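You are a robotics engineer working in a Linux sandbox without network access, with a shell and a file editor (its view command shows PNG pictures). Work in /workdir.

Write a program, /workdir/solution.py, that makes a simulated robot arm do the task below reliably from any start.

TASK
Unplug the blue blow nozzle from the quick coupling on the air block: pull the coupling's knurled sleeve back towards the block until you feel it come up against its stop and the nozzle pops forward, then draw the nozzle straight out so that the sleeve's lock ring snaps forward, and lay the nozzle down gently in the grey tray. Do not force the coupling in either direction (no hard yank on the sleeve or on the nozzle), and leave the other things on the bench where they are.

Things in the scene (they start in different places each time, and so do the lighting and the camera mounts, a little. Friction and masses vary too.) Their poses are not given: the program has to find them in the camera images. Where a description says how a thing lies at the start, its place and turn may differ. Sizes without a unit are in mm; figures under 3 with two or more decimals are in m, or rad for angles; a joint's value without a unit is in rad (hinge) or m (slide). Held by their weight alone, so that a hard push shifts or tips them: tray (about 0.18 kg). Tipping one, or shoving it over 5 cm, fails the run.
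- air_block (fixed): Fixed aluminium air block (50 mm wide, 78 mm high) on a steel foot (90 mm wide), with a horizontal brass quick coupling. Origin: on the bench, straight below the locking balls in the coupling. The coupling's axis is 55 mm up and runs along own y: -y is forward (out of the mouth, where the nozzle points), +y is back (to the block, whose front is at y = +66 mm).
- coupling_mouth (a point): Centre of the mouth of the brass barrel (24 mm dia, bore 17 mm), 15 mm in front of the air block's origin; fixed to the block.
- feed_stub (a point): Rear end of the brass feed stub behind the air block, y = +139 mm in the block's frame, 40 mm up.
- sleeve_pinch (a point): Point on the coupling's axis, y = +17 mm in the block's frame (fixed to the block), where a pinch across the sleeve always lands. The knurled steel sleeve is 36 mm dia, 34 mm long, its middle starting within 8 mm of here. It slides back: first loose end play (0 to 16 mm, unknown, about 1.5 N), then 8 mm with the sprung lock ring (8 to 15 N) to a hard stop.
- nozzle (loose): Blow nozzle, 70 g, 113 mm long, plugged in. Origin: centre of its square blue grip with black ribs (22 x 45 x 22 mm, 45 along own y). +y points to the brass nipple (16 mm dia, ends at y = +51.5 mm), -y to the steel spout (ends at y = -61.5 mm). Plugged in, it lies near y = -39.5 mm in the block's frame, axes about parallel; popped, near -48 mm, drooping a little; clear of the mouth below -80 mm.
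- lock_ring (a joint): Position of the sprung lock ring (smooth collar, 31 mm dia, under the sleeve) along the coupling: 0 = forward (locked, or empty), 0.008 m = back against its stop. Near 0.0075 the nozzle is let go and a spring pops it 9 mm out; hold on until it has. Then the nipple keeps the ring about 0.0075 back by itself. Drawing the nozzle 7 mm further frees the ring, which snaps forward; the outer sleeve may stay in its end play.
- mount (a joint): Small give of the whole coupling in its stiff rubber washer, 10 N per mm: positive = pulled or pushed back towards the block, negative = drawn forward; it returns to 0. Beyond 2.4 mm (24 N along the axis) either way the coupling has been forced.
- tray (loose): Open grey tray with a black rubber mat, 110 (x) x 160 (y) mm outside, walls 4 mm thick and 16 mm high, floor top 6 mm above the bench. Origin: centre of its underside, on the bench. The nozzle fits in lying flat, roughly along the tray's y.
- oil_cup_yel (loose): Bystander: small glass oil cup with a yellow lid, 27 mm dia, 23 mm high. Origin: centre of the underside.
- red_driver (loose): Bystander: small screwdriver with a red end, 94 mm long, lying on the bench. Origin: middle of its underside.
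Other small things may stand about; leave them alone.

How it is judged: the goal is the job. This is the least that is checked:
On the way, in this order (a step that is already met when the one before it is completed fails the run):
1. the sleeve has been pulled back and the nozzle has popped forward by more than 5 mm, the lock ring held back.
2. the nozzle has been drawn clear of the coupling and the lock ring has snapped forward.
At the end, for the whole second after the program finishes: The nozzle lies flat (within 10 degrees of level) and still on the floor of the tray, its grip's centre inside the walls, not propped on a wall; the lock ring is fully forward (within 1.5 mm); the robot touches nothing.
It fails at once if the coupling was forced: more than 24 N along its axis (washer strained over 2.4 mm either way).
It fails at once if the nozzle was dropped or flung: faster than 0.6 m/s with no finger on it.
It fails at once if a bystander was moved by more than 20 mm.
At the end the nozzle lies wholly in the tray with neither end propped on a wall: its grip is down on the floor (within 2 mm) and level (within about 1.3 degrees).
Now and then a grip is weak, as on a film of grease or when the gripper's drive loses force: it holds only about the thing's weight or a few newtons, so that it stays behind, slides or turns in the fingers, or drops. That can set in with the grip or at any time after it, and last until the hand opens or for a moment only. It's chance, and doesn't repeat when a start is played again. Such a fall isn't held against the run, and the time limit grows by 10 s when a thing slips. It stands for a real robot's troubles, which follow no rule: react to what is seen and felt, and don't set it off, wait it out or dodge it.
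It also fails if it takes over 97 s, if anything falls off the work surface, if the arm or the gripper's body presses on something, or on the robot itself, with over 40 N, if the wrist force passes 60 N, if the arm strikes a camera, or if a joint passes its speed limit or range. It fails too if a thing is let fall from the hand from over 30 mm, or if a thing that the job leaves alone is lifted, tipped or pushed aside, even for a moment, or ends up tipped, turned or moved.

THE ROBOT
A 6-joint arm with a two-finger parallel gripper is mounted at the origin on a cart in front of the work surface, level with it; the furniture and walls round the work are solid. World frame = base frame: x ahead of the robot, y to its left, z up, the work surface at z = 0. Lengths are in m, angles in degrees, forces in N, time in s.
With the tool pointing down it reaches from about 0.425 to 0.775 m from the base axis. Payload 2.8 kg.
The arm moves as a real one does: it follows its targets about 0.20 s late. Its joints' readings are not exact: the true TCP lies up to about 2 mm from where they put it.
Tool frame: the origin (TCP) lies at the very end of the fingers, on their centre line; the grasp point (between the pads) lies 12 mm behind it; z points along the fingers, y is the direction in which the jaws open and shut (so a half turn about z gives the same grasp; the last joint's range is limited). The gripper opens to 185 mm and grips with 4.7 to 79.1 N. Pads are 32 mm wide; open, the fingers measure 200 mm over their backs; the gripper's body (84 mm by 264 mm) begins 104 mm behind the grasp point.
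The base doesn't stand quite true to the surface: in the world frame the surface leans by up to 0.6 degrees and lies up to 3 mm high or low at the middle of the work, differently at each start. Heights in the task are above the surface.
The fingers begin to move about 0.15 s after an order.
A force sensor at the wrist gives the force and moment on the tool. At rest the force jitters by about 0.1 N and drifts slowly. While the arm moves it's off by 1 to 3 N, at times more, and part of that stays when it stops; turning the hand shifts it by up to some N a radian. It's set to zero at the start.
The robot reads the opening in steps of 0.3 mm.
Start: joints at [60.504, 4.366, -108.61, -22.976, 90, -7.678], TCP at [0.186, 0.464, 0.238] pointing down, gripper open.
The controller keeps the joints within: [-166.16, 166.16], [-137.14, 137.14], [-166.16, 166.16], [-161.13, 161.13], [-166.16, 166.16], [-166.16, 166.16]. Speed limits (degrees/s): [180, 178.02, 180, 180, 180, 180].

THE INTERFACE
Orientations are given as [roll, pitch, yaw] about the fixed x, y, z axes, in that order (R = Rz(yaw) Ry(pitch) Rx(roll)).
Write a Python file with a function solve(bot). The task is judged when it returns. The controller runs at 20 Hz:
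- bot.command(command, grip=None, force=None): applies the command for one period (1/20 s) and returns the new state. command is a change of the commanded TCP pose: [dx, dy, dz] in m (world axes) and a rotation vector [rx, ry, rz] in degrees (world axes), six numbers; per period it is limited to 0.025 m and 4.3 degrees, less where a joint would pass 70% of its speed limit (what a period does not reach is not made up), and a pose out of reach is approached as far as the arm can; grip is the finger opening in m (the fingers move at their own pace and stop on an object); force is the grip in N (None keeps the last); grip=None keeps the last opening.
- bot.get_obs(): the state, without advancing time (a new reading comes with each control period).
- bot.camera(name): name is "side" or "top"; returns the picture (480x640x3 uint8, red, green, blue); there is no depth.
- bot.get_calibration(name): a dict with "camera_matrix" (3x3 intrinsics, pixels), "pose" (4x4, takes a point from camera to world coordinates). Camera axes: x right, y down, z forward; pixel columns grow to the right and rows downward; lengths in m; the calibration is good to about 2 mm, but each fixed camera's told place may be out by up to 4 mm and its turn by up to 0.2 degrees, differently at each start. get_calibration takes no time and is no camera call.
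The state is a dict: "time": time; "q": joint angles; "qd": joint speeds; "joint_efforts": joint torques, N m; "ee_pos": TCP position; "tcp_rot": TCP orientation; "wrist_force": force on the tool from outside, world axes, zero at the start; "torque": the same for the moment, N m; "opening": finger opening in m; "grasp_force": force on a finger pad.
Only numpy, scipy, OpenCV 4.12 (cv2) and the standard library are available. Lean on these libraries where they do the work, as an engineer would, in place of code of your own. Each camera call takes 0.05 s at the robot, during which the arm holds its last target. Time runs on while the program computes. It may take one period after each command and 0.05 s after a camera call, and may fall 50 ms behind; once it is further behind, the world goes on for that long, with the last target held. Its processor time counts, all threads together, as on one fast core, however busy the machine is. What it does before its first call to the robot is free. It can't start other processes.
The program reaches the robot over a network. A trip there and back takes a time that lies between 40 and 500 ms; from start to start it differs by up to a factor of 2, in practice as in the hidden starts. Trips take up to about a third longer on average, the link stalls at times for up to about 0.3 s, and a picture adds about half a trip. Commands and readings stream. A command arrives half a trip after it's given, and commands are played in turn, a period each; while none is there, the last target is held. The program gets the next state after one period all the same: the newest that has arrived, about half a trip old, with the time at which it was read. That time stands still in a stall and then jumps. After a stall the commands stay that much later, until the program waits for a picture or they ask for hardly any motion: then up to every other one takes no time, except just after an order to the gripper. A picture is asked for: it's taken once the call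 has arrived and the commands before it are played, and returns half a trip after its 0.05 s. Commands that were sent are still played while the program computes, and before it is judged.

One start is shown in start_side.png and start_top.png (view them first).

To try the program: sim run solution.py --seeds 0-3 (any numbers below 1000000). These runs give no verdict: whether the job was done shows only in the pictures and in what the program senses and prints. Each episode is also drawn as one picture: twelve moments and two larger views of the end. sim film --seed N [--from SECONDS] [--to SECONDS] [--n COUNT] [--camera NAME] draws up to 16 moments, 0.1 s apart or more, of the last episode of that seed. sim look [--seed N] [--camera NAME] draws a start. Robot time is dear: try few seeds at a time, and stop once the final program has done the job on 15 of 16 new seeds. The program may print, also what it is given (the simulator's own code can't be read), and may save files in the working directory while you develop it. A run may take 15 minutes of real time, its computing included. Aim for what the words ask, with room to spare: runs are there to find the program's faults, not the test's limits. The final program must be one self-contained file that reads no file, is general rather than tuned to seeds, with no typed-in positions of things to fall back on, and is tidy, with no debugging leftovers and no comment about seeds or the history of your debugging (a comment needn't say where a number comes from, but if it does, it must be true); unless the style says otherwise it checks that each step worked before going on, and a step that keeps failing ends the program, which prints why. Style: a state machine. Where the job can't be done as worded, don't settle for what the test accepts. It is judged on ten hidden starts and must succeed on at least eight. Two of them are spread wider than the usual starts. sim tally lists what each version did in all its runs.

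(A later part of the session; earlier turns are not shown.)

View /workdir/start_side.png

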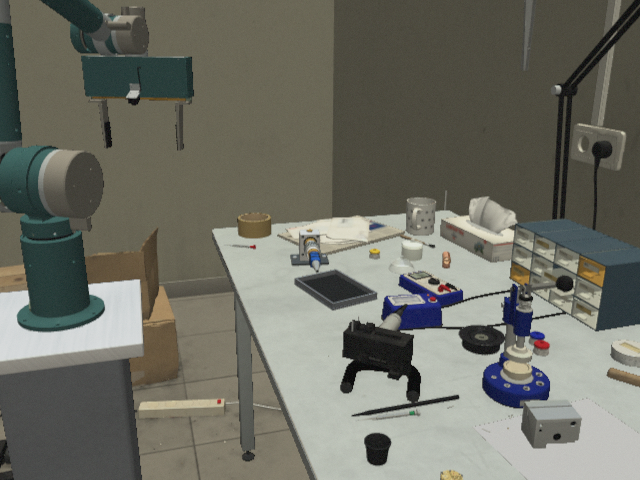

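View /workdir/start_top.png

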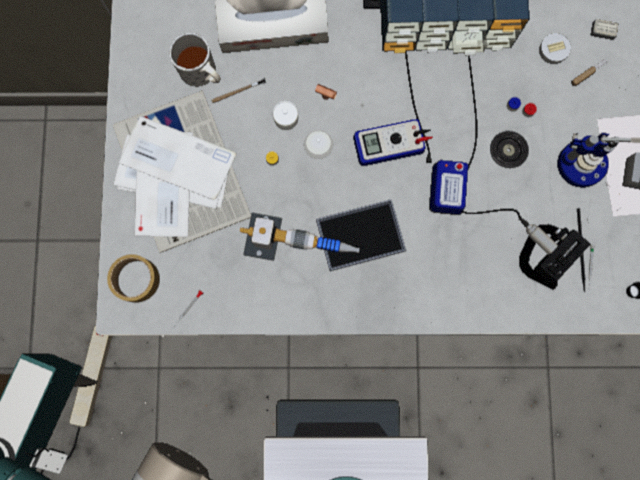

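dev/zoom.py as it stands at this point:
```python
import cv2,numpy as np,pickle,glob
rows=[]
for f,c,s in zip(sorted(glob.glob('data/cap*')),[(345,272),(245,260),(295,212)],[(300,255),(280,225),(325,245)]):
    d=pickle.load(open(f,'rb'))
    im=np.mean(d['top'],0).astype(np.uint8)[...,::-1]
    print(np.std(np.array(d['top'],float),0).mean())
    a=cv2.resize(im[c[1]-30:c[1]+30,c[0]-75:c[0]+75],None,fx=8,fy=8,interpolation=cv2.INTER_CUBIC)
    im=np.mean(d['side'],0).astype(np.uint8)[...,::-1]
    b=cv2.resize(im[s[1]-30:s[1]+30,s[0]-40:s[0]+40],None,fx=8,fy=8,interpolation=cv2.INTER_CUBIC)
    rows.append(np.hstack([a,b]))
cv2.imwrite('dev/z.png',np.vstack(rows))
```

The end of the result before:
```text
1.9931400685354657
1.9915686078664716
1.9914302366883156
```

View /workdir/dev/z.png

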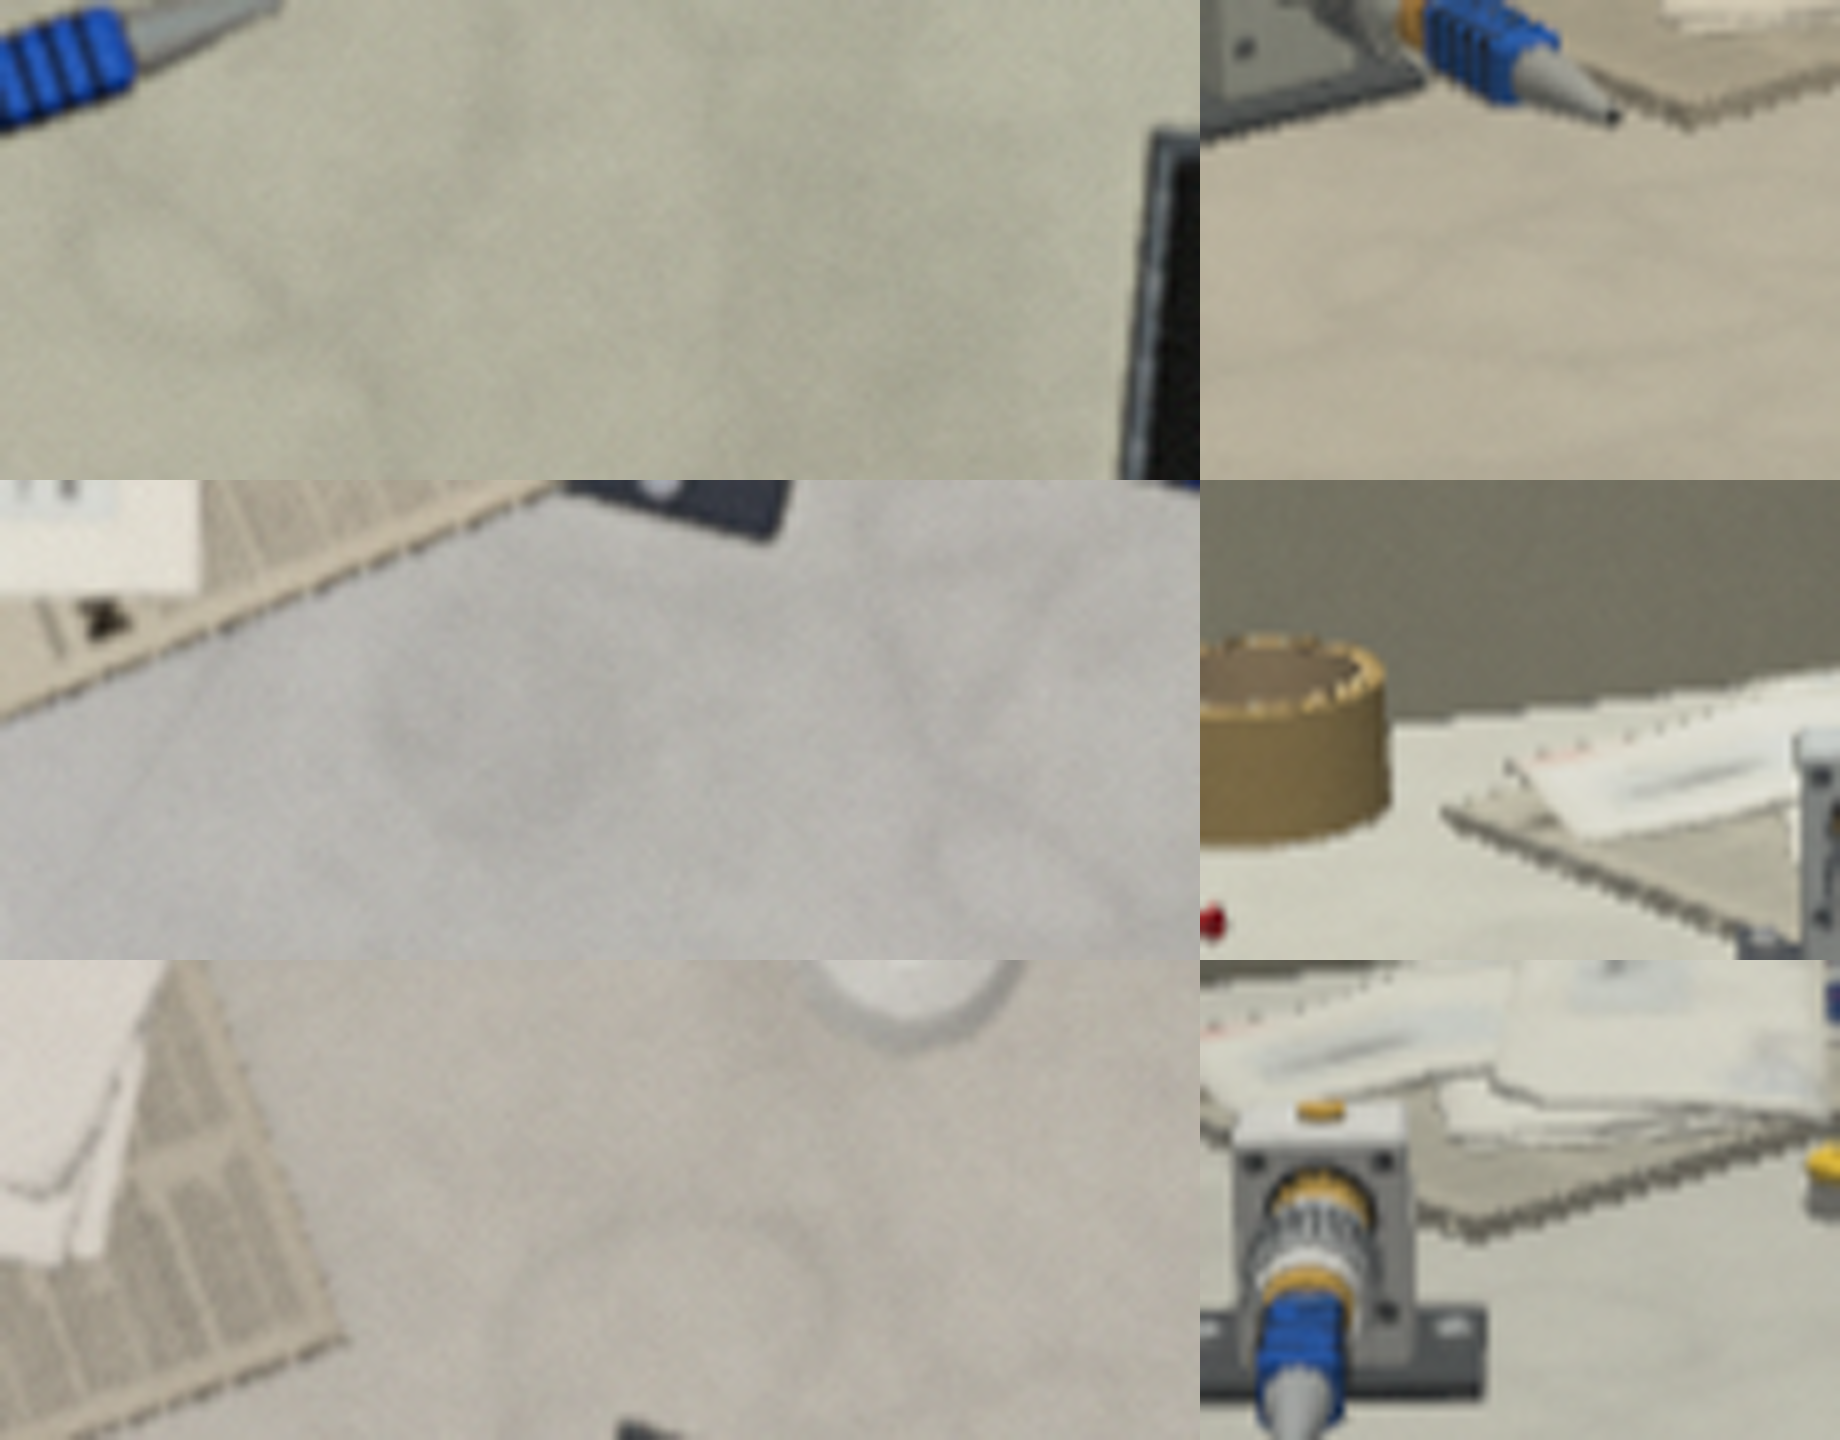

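```bash
cd /workdir; sed -i 's/\[(345,272),(245,260),(295,212)\],\[(300,255),(280,225),(325,245)\]/[(245,260),(295,212),(345,272)],[(280,225),(325,245),(300,255)]/' dev/zoom.py; python3 dev/zoom.py
```

View /workdir/dev/z.png

```text
1.9931400685354657
1.9915686078664716
1.9914302366883156
```

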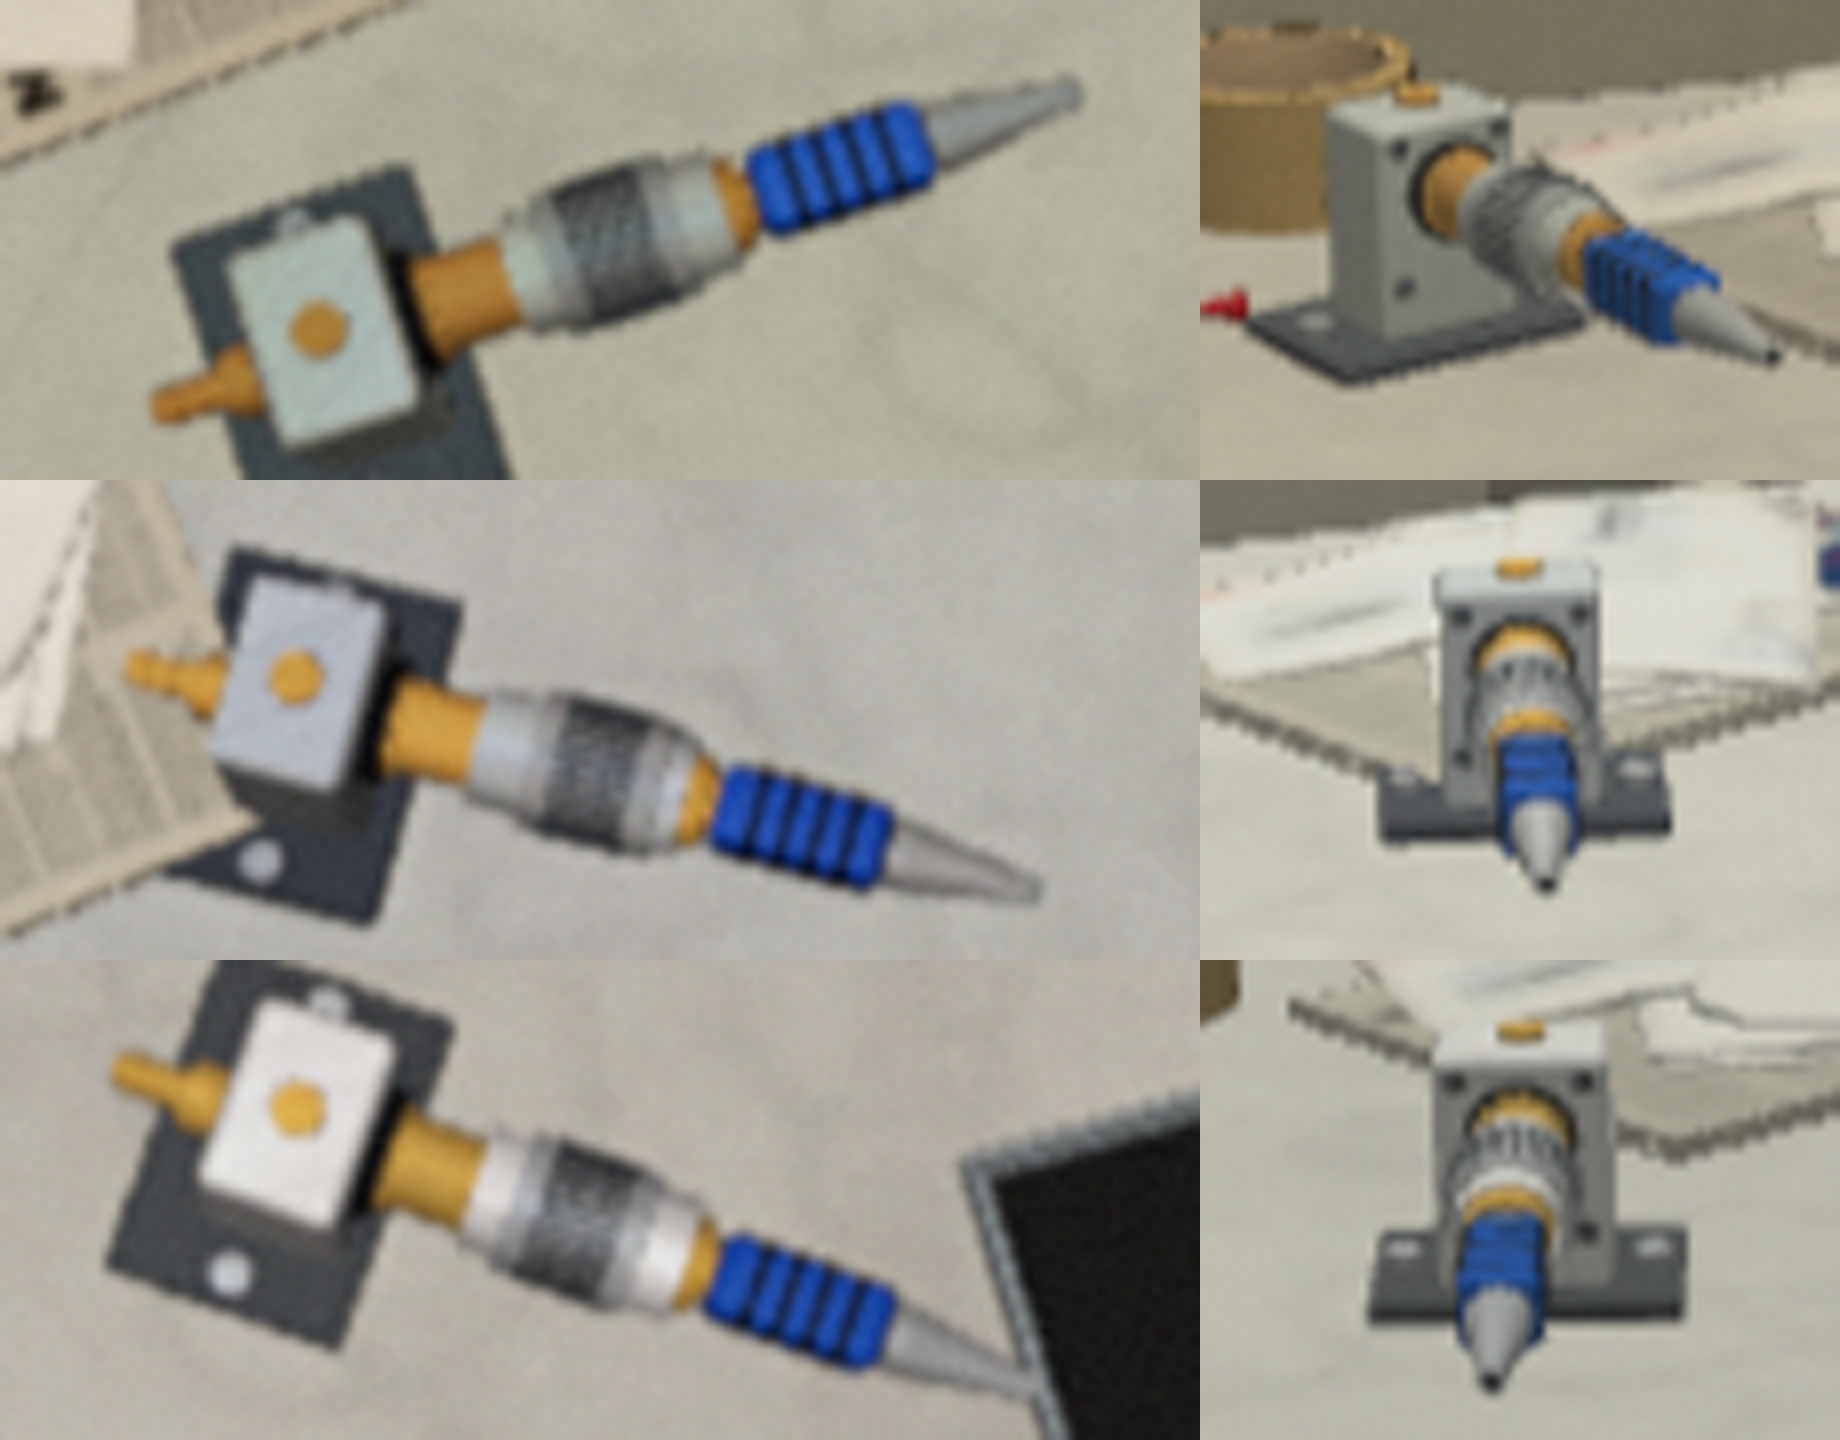

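```bash
cd /workdir; cat > dev/rect.py <<'E'
import cv2,numpy as np,pickle,glob
rows=[]
for f,c,yaw in zip(sorted(glob.glob('data/cap*')),[(245,260),(295,212),(345,272)],[17,-13,-18]):
    d=pickle.load(open(f,'rb')); K=d['top_cal']['camera_matrix'];T=d['top_cal']['pose']
    K=np.array(K);T=np.array(T)
    im=np.mean(d['top'],0).astype(np.float32)
    r=T[:3,:3]@np.linalg.solve(K,[*c,1]); p=T[:3,3]+r*(0.055-T[2,3])/r[2]; print(p)
    white=np.median(im[150:320,150:500].reshape(-1,3),0); print(white)
    n=im/white
    s=n.sum(2)+0.15
    blue=(n[...,2]-0.5*(n[...,0]+n[...,1]))
    brass=(n[...,0]-n[...,2])
    cv2.imwrite('dev/f%d.png'%len(rows),np.hstack([np.clip(blue*300,0,255),np.clip(brass*300,0,255),np.clip(n.mean(2)*300,0,255)]))
    rows.append(1)
    sub=n[c[1]-30:c[1]+30,c[0]-75:c[0]+75]
    b=blue[c[1]-30:c[1]+30,c[0]-75:c[0]+75];i=np.unravel_index(b.argmax(),b.shape);print('blue',sub[i])
    b=brass[c[1]-30:c[1]+30,c[0]-75:c[0]+75];i=np.unravel_index(b.argmax(),b.shape);print('brass',sub[i])
cv2.imwrite('dev/z.png',np.vstack([cv2.imread('dev/f%d.png'%i) for i in range(3)]))
E
python3 dev/rect.py; for s in $(seq 12 39); do sim look --seed $s --camera top >/dev/null; done; ls pics | wc -l
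```

View /workdir/dev/z.png

```text
[0.49375931 0.19923939 0.055     ]
[176.66667 175.66667 157.33333]
blue [0.14150943 0.43833014 1.1059322 ]
brass [0.954717   0.6641366  0.30296612]
[0.60347653 0.10760097 0.055     ]
[181.66667 179.      172.33333]
blue [0.1706422  0.43947858 1.0483559 ]
brass [1.119266   0.83798885 0.37330756]
[0.49828584 0.0220871  0.055     ]
[183.      177.33333 167.     ]
blue [0.1165756  0.37969926 1.0039921 ]
brass [1.2076503  0.981203   0.43912178]
44
[ WARN:0@0.058] global loadsave.cpp:1063 imwrite_ Unsupported depth image for selected encoder is fallbacked to CV_8U.
```

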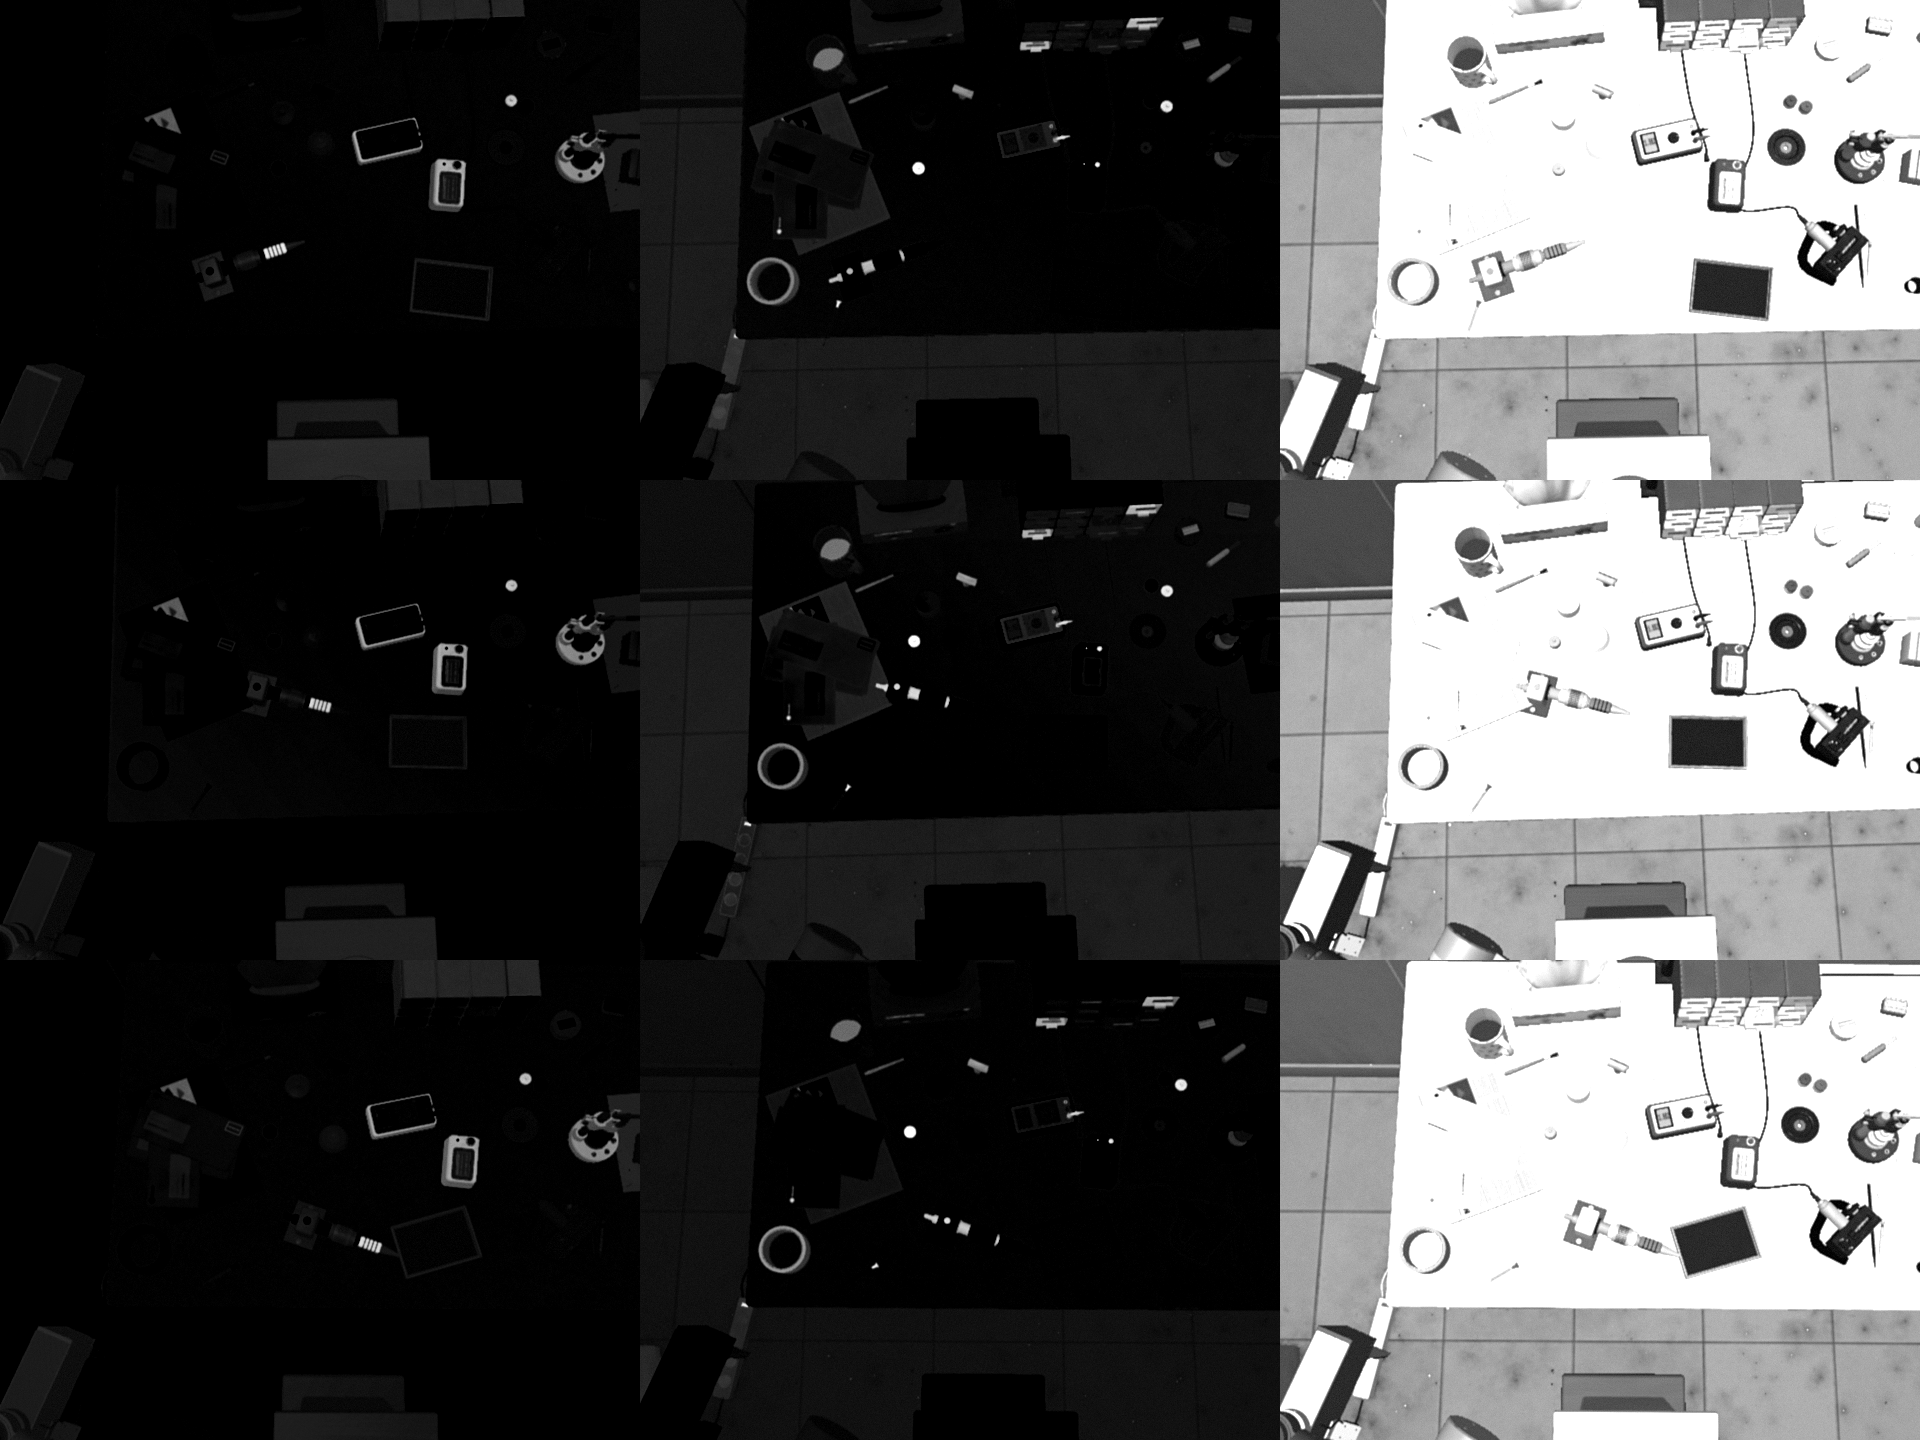

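```bash
cd /workdir; cat > dev/vision.py <<'E'
import cv2
import numpy as np
from scipy.optimize import least_squares

MM = 1e-3
UP = np.array([0.0, 0.0, 1.0])
AXIS_HEIGHT = 55 * MM
PLUGGED_Y = -39.5 * MM

def heading(yaw):
    return np.array([np.cos(yaw), np.sin(yaw), 0.0])

class View:
    def __init__(self, picture, calibration):
        self.K = np.array(calibration["camera_matrix"], float)
        pose = np.array(calibration["pose"], float)
        self.R, self.eye = pose[:3, :3], pose[:3, 3]
        picture = picture.astype(np.float32)
        xs, ys = np.meshgrid(np.linspace(0.42, 0.75, 30), np.linspace(-0.25, 0.25, 40))
        cols, rows = self.project(np.c_[xs.ravel(), ys.ravel(), np.zeros(xs.size)]).astype(int).T
        bench = picture[rows.clip(0, 479), cols.clip(0, 639)]
        bench = bench[bench.sum(1) >= np.median(bench.sum(1))]
        self.rgb = picture / np.median(bench, 0)
        r, g, b = cv2.split(self.rgb)
        self.blue = np.where(g - r > 0.15 * (b - r), b - (r + g) / 2, 0).astype(np.float32)
        self.brass = np.where(g - b > 0.3 * (r - b), r - b, 0).astype(np.float32)
        self.light = (r + g + b) / 3

    def project(self, points):
        p = (np.asarray(points) - self.eye) @ self.R @ self.K.T
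        return p[..., :2] / p[..., 2:]

    def lift(self, pixels, height):
        pixels = np.asarray(pixels, float)
        rays = np.concatenate([pixels, np.ones(pixels.shape[:-1] + (1,))], -1) @ np.linalg.inv(self.K).T @ self.R.T
        return self.eye + rays * (height - self.eye[2]) / rays[..., 2:]

    def blobs(self, channel, level, close=1):
        mask = (channel > level).astype(np.uint8)
        mask = cv2.morphologyEx(mask, cv2.MORPH_CLOSE, np.ones((close, close), np.uint8))
        n, labels, stats, _ = cv2.connectedComponentsWithStats(mask)
        out = []
        for i in range(1, n):
            x, y, w, h, area = stats[i]
            if area >= 5:
                rows, cols = np.nonzero(labels[y:y + h, x:x + w] == i)
                out.append(np.c_[cols + x, rows + y])
        return out
E
cat > dev/t1.py <<'E'
import sys;sys.path.insert(0,'dev')
from vision import *
import pickle,glob
np.set_printoptions(precision=1,suppress=True)
for f in sorted(glob.glob('data/cap*')):
    d=pickle.load(open(f,'rb'))
    for im in d['top'][:2]:
        v=View(im,d['top_cal'])
        bl=[b for b in v.blobs(v.blue,0.35,3) if len(b)>100]
        print([(len(b),b.mean(0)) for b in bl])
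        g=v.lift(bl[-1].mean(0),0.055)
        br=[b for b in v.blobs(v.brass,0.36) if np.linalg.norm(v.lift(b.mean(0),.055)-g)<.2]
        br=sorted(br,key=lambda b:-b.mean(0)[0])
        br=[b for b in br if abs(b.mean(0)[1]-bl[-1].mean(0)[1])<32][:4]
        P=[v.lift(b.mean(0),z) for b,z in zip(br,[.06,.055,.080,.04])]
        u=(P[-1]-g)[:2];u/=np.linalg.norm(u);n=np.array([-u[1],u[0]])
        print(np.degrees(np.arctan2(u[1],u[0])),[(len(b),np.array([(p-g)[:2]@u*1e3-39.5,(p-g)[:2]@n*1e3])) for b,p in zip(br,P)])
        print(' stub end',((v.lift(br[-1],.04)-g)[:,:2]@u).max()*1e3-39.5, 'grip',np.percentile((v.lift(bl[-1],.062)-g)[:,:2]@u*1e3,[0,100]))
    v=View(np.mean(d['top'],0),d['top_cal'])
    ys,xs=np.meshgrid(np.arange(-70,190,.2),np.arange(-30,30,.2))
    W=g+ys[...,None]*1e-3*np.r_[u,0]+xs[...,None]*1e-3*np.r_[n,0]
    px=v.project(W).astype(np.float32)
    cv2.imwrite('dev/r%s.png'%f[-8:-4],np.clip(cv2.remap(v.rgb.astype(np.float32),px,None,cv2.INTER_CUBIC)[...,::-1]*200,0,255).astype(np.uint8))
cv2.imwrite('dev/z.png',np.vstack([cv2.imread(f) for f in sorted(glob.glob('dev/r????.png'))]))
E
python3 dev/t1.py
```

View /workdir/dev/z.png

```text
[(222, array([274.8, 250.3]))]
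108.00480430525853 [(28, array([-12.5,   1.1])), (117, array([57.6, -0.2])), (28, array([90.4,  0.3])), (63, array([124.9,  -0. ]))]
 stub end 139.3068380662457 grip [-21.5  20.9]
[(225, array([274.7, 250.3]))]
108.00723837787127 [(27, array([-12.7,   0.7])), (119, array([57.3, -0. ])), (29, array([90.3,  0.1])), (63, array([124.9,   0. ]))]
 stub end 139.11889867758822 grip [-21.7  21.3]
[(197, array([319.6, 224.7]))]
73.642009339813 [(31, array([-13.3,   1.2])), (117, array([57., -0.])), (28, array([89.8, -0. ])), (62, array([125.1,  -0. ]))]
 stub end 139.0242711902999 grip [-21.9  19.9]
[(197, array([319.6, 224.7]))]
73.66260852842156 [(30, array([-13.4,   1.1])), (117, array([57., -0.])), (28, array([89.8, -0.1])), (61, array([124.9,  -0. ]))]
 stub end 138.44518262493122 grip [-21.9  19.9]
[(218, array([369.7, 284.4]))]
70.45869572799856 [(25, array([-12.9,   0.4])), (116, array([56.9, -0.2])), (31, array([90.9, -0.2])), (74, array([124.2,  -0. ]))]
 stub end 139.79719708951532 grip [-21.   21.3]
[(219, array([369.6, 284.4]))]
70.46442487443007 [(24, array([-12.9,   0.6])), (117, array([56.9, -0.1])), (30, array([90.8,  0. ])), (74, array([124.1,  -0. ]))]
 stub end 139.70033651993205 grip [-21.1  21.3]
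```

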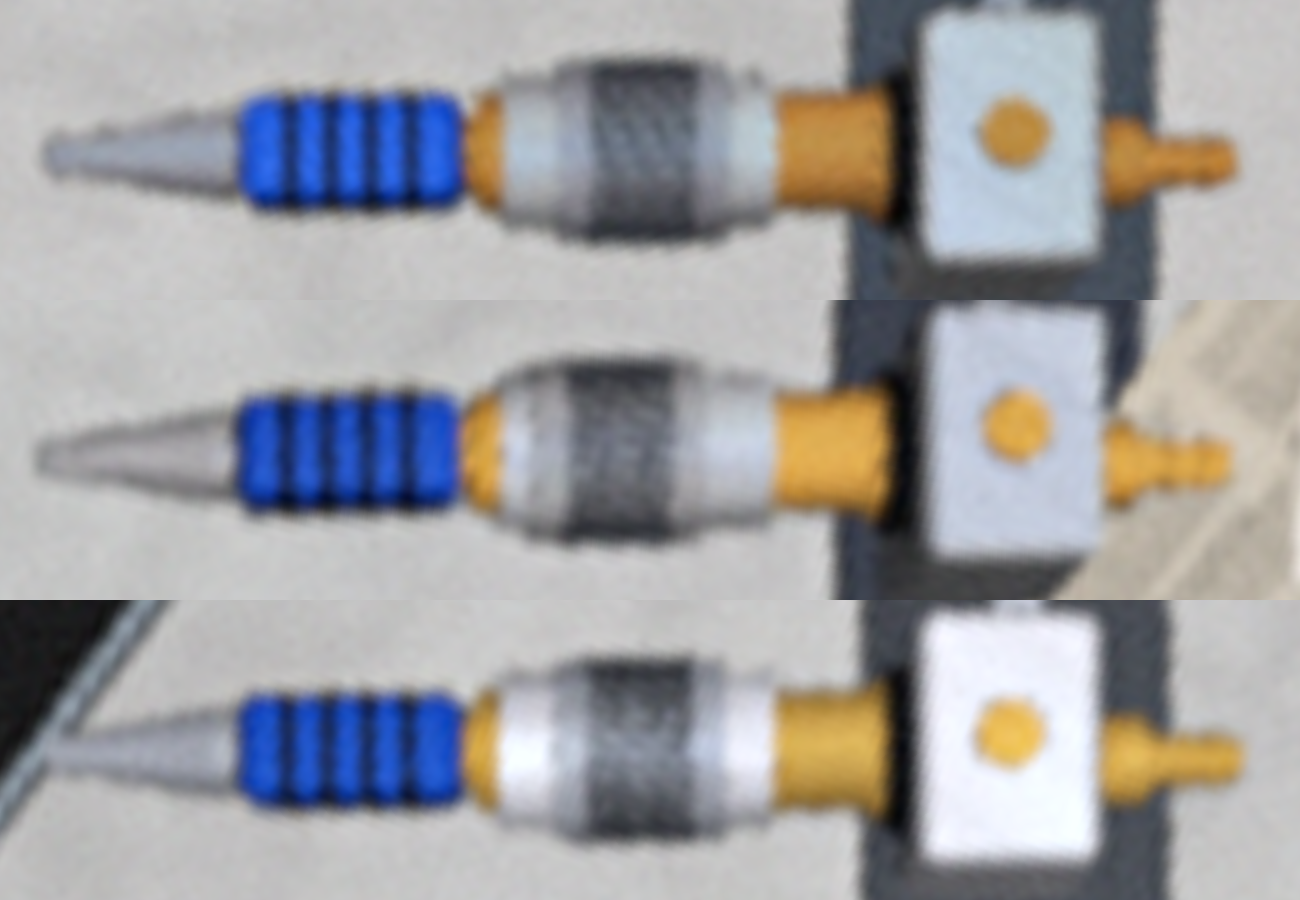

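```bash
cd /workdir; cat >> dev/vision.py <<'E'

LANDMARKS = np.array([[-13, 58], [57, 55], [90.3, 80], [124.8, 40]]) * MM
def find_block(view):
    brass = np.array([b.mean(0) for b in view.blobs(view.brass, 0.36) if len(b) < 250])
    best = None
    for blob in view.blobs(view.blue, 0.35, 3):
        if not 100 < len(blob) < 400: continue
        grip = view.lift(blob.mean(0), AXIS_HEIGHT)
        for barrel in view.lift(brass, AXIS_HEIGHT):
            d = barrel - grip
            if abs(np.linalg.norm(d) - (LANDMARKS[1,0] - PLUGGED_Y)) > 8*MM: continue
            u = d/np.linalg.norm(d)
            model, seen = [PLUGGED_Y], [grip[:2]]
            for y, z in LANDMARKS:
                pts = view.lift(brass, z)[:, :2]
                miss = np.linalg.norm(pts - (grip + (y-PLUGGED_Y)*u)[:2], axis=1)
                if miss.min() < 6*MM:
                    model.append(y); seen.append(pts[miss.argmin()])
            if best is None or len(model) > len(best[0]): best = (np.array(model), np.array(seen))
    model, seen = best
    u = (model-model.mean()) @ (seen-seen.mean(0)); u/=np.linalg.norm(u)
    o = seen.mean(0) - model.mean()*u
    return np.r_[o,AXIS_HEIGHT], np.arctan2(u[1],u[0]), len(model), np.abs(seen-o-np.outer(model,u)).max()

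def find_sleeve(view,o,yaw):
    ys=np.arange(-8,46,.5)*MM
    W=o+ys[:,None,None]*heading(yaw)+(np.linspace(-6,6,7)*MM)[None,:,None]*heading(yaw+np.pi/2)+17*MM*UP
    prof=cv2.remap(view.light.astype(np.float32),view.project(W).astype(np.float32),None,cv2.INTER_LINEAR).mean(1)
    return np.convolve(ys,np.ones(42)/42,'valid')[np.convolve(prof,np.ones(42),'valid').argmin()]
E
cat > dev/t2.py <<'E'
import sys;sys.path.insert(0,'dev')
from vision import *
import pickle,glob
np.set_printoptions(precision=3,suppress=True)
cal=pickle.load(open(sorted(glob.glob('data/cap*'))[0],'rb'))['top_cal']
for i in range(5,45):
    v=View(cv2.imread('pics/look_%d.png'%i)[...,::-1],cal)
    o,yaw,n,r=find_block(v)
    print(i-5,o,round(np.degrees(yaw),1),n,round(r*1e3,2),round(find_sleeve(v,o,yaw)*1e3,1))
E
python3 dev/t2.py
cat > dev/exp1.py <<'E'
exec(open('/workdir/dev/vision.py').read())
import pickle
class Arm:
    def __init__(s,bot):
        s.bot=bot; s.o=bot.get_obs(); s.p=s.o['ee_pos'].copy(); s.yaw=np.radians(s.o['tcp_rot'][2]); s.log=[]; s.tag=''; s.pics=[]
    def step(s,p=None,yaw=None,grip=None,force=None):
        p=s.p if p is None else p; yaw=s.yaw if yaw is None else yaw
        s.o=s.bot.command([*(p-s.p),0,0,np.degrees(yaw-s.yaw)],grip,force); s.p=p.copy(); s.yaw=yaw
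        s.log.append(dict(s.o,cmd=s.p,tag=s.tag))
    def wait(s,t,**k):
        s.step(**k)
        for _ in range(int(t*20)): s.step()
    def move(s,p,yaw=None,T=1):
        p0,y0=s.p,s.yaw; yaw=y0 if yaw is None else yaw; n=int(T*20)
        for i in range(1,n+1):
            a=i/n; a=a**3*(10-15*a+6*a*a); s.step(p0+(p-p0)*a,y0+(yaw-y0)*a)
    def pic(s):
        s.pics.append((s.tag,s.bot.camera('top'),s.bot.camera('side'),s.o))
def solve(bot):
    a=Arm(bot); cal=bot.get_calibration('top')
    v=View(bot.camera('top'),cal); o,yaw,n,r=find_block(v); ys=find_sleeve(v,o,yaw)
    u=heading(yaw); w=heading(yaw-np.pi/2); print(o,np.degrees(yaw),ys)
    try:
        P=o+u*(ys-.002)
        a.tag='go'; a.step(grip=0,force=10); a.move(P+UP*.08,yaw,3); a.move(P+UP*.027,T=1.2); a.wait(1.2)
        a.tag='touch'; f0=a.o['wrist_force']
        for i in range(400):
            a.step(a.p-UP*.00006)
            if a.o['wrist_force'][2]-f0[2]>4: break
        a.wait(1.2); a.tag='up'; ztop=a.o['ee_pos'][2]; print('top',ztop)
        a.move(a.p+UP*.01,T=.6); a.wait(1.5,grip=.065)
        a.tag='down'; P[2]=ztop-.018; a.move(P-UP*.010,T=1); a.wait(1.2); f0=a.o['wrist_force']
        a.tag='close'; a.wait(2,grip=0.0,force=5)
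        f=(a.o['wrist_force']-f0)@w; print('open',a.o['opening'],f)
        a.tag='centre'; 
        for i in range(300):
            f=(a.o['wrist_force']-f0)@w
            a.step(a.p+w*np.clip(f*1e-5,-5e-5,5e-5))
            if i>20 and abs(f)<1: break
        a.wait(1); print('open',a.o['opening'],(a.p-P)@w); P=P+w*((a.p-P)@w)
        for h in (6,10,14):
            a.tag='chord%d'%h; a.wait(.5,grip=.045); a.move(P+UP*h*MM,T=.6); a.wait(.3);a.wait(1.3,grip=0.0); print(h,a.o['opening'],a.o['wrist_force']-f0)
        a.tag='regrip'; a.wait(.6,grip=.05); a.move(P-UP*.01,T=.8); a.wait(1); f0=a.o['wrist_force']; a.wait(1.5,grip=0,force=30); a.pic()
        a.tag='pull'; p0=a.p.copy(); on=None
        for i in range(900):
            f=-(a.o['wrist_force']-f0)@u; x=(a.o['ee_pos']-p0)@u
            if on is None and f>5: on=x
            if f>17 or x>.028: break
            a.step(a.p+u*(1e-4 if on is None or (a.p-p0)@u<on+.006 else 2e-5))
        a.tag='hold'; a.wait(1.5); a.pic()
        a.tag='back'; a.move(a.p-u*.003,T=2); a.wait(1)
        a.tag='open'; a.wait(1,grip=.06); a.move(a.p+UP*.04); a.tag='noz'
        N=P+u*(-.048-(P-o)@u); a.move(N+UP*.03); a.move(N-UP*.005); a.wait(1); a.pic()
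        a.tag='grip'; a.wait(1.5,grip=0,force=15); f0=a.o['wrist_force']; a.tag='draw'
        for i in range(200):
            a.step(a.p-u*.00025)
            if np.linalg.norm(a.o['wrist_force']-f0)>12: print('abort');break
        a.wait(1); a.pic()
    finally:
        pickle.dump(dict(log=a.log,pics=a.pics,o=o,yaw=yaw,cal=cal,scal=bot.get_calibration('side')),open('/workdir/data/exp1.pkl','wb'))
E
sim run dev/exp1.py --seeds 0; python3 -c "import matplotlib"
```

```text
0 [ 0.455 -0.006  0.055] 69.2 5 1.37 18.7
1 [0.499 0.179 0.055] 108.0 5 0.31 18.2
2 [0.571 0.088 0.055] 74.4 5 1.97 14.2
3 [0.505 0.053 0.055] 92.9 5 2.62 22.2
4 [0.493 0.129 0.055] 73.8 5 0.88 23.2
5 [0.502 0.151 0.055] 81.4 5 2.09 11.3
6 [0.504 0.014 0.055] 82.8 5 2.95 21.2
7 [0.507 0.185 0.055] 78.8 5 0.83 21.2
8 [0.462 0.176 0.055] 101.9 5 1.44 11.3
9 [ 0.611 -0.02   0.055] 99.1 4 1.76 10.8
10 [0.479 0.054 0.055] 76.4 5 2.57 17.2
11 [0.455 0.053 0.055] 69.8 5 1.32 24.7
12 [0.443 0.111 0.055] 74.5 5 2.05 24.2
13 [0.645 0.038 0.055] 80.7 5 1.24 24.7
14 [ 0.412 -0.012  0.055] 104.8 5 2.03 18.2
15 [0.566 0.114 0.055] 71.5 5 0.84 16.7
16 [ 0.464 -0.001  0.055] 83.0 5 3.42 12.2
17 [0.597 0.055 0.055] 84.8 5 1.04 21.8
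18 [0.564 0.106 0.055] 72.8 5 2.53 17.8
19 [0.474 0.059 0.055] 72.5 5 2.84 15.7
20 [0.492 0.119 0.055] 90.7 5 1.26 21.2
21 [0.472 0.07  0.055] 71.3 5 2.59 25.2
22 [0.526 0.095 0.055] 94.4 5 3.07 11.3
23 [0.583 0.091 0.055] 71.8 5 1.78 20.8
24 [0.472 0.087 0.055] 89.1 5 1.42 21.8
25 [0.495 0.101 0.055] 82.8 5 1.77 11.8
26 [0.503 0.037 0.055] 97.6 5 3.33 19.7
27 [0.532 0.021 0.055] 80.4 4 1.62 14.8
28 [0.51  0.181 0.055] 71.7 5 0.93 17.8
29 [0.408 0.009 0.055] 79.6 5 2.56 11.3
30 [0.429 0.031 0.055] 91.6 5 3.45 17.2
31 [ 0.535 -0.007  0.055] 87.6 5 3.48 26.8
32 [0.411 0.106 0.055] 82.0 5 1.36 23.2
33 [0.431 0.045 0.055] 79.6 5 2.84 14.2
34 [0.517 0.026 0.055] 70.8 5 1.8 16.2
35 [0.459 0.027 0.055] 106.5 5 2.46 23.2
36 [0.392 0.071 0.055] 85.4 5 2.56 14.2
37 [0.49  0.131 0.055] 96.1 5 1.45 12.8
38 [0.488 0.095 0.055] 94.3 5 1.58 16.7
39 [0.417 0.083 0.055] 81.9 5 2.25 24.7
seed 0: stopped at 97.01 s: out of time (97.01 s)
  peaks (forces smoothed over 0.04 s; joint_speed as a share of its limit): {'wrist_N': 19.08, 'joint_speed': 0.25}
  printed:
    [0.4873367  0.01117147 0.055     ] 70.40302252516102 0.01825
    top 0.07479658746307122
    open 0.036816 -9.96334468952987
    open 0.034631999999999996 -0.0033391727747359603
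    6 0.03276 [ 2.41517502 -1.2769423  -0.10733965]
    10 0.024648 [ 2.48782685 -1.43097793  0.17757181]
    14 0.016848 [ 2.45793426 -1.31027515 -0.18877075]
seed 0 drawn, picture: /workdir/pics/film_4_0.png
1 run
Traceback (most recent call last):
  File "<string>", line 1, in <module>
    import matplotlib
ModuleNotFoundError: No module named 'matplotlib'
```

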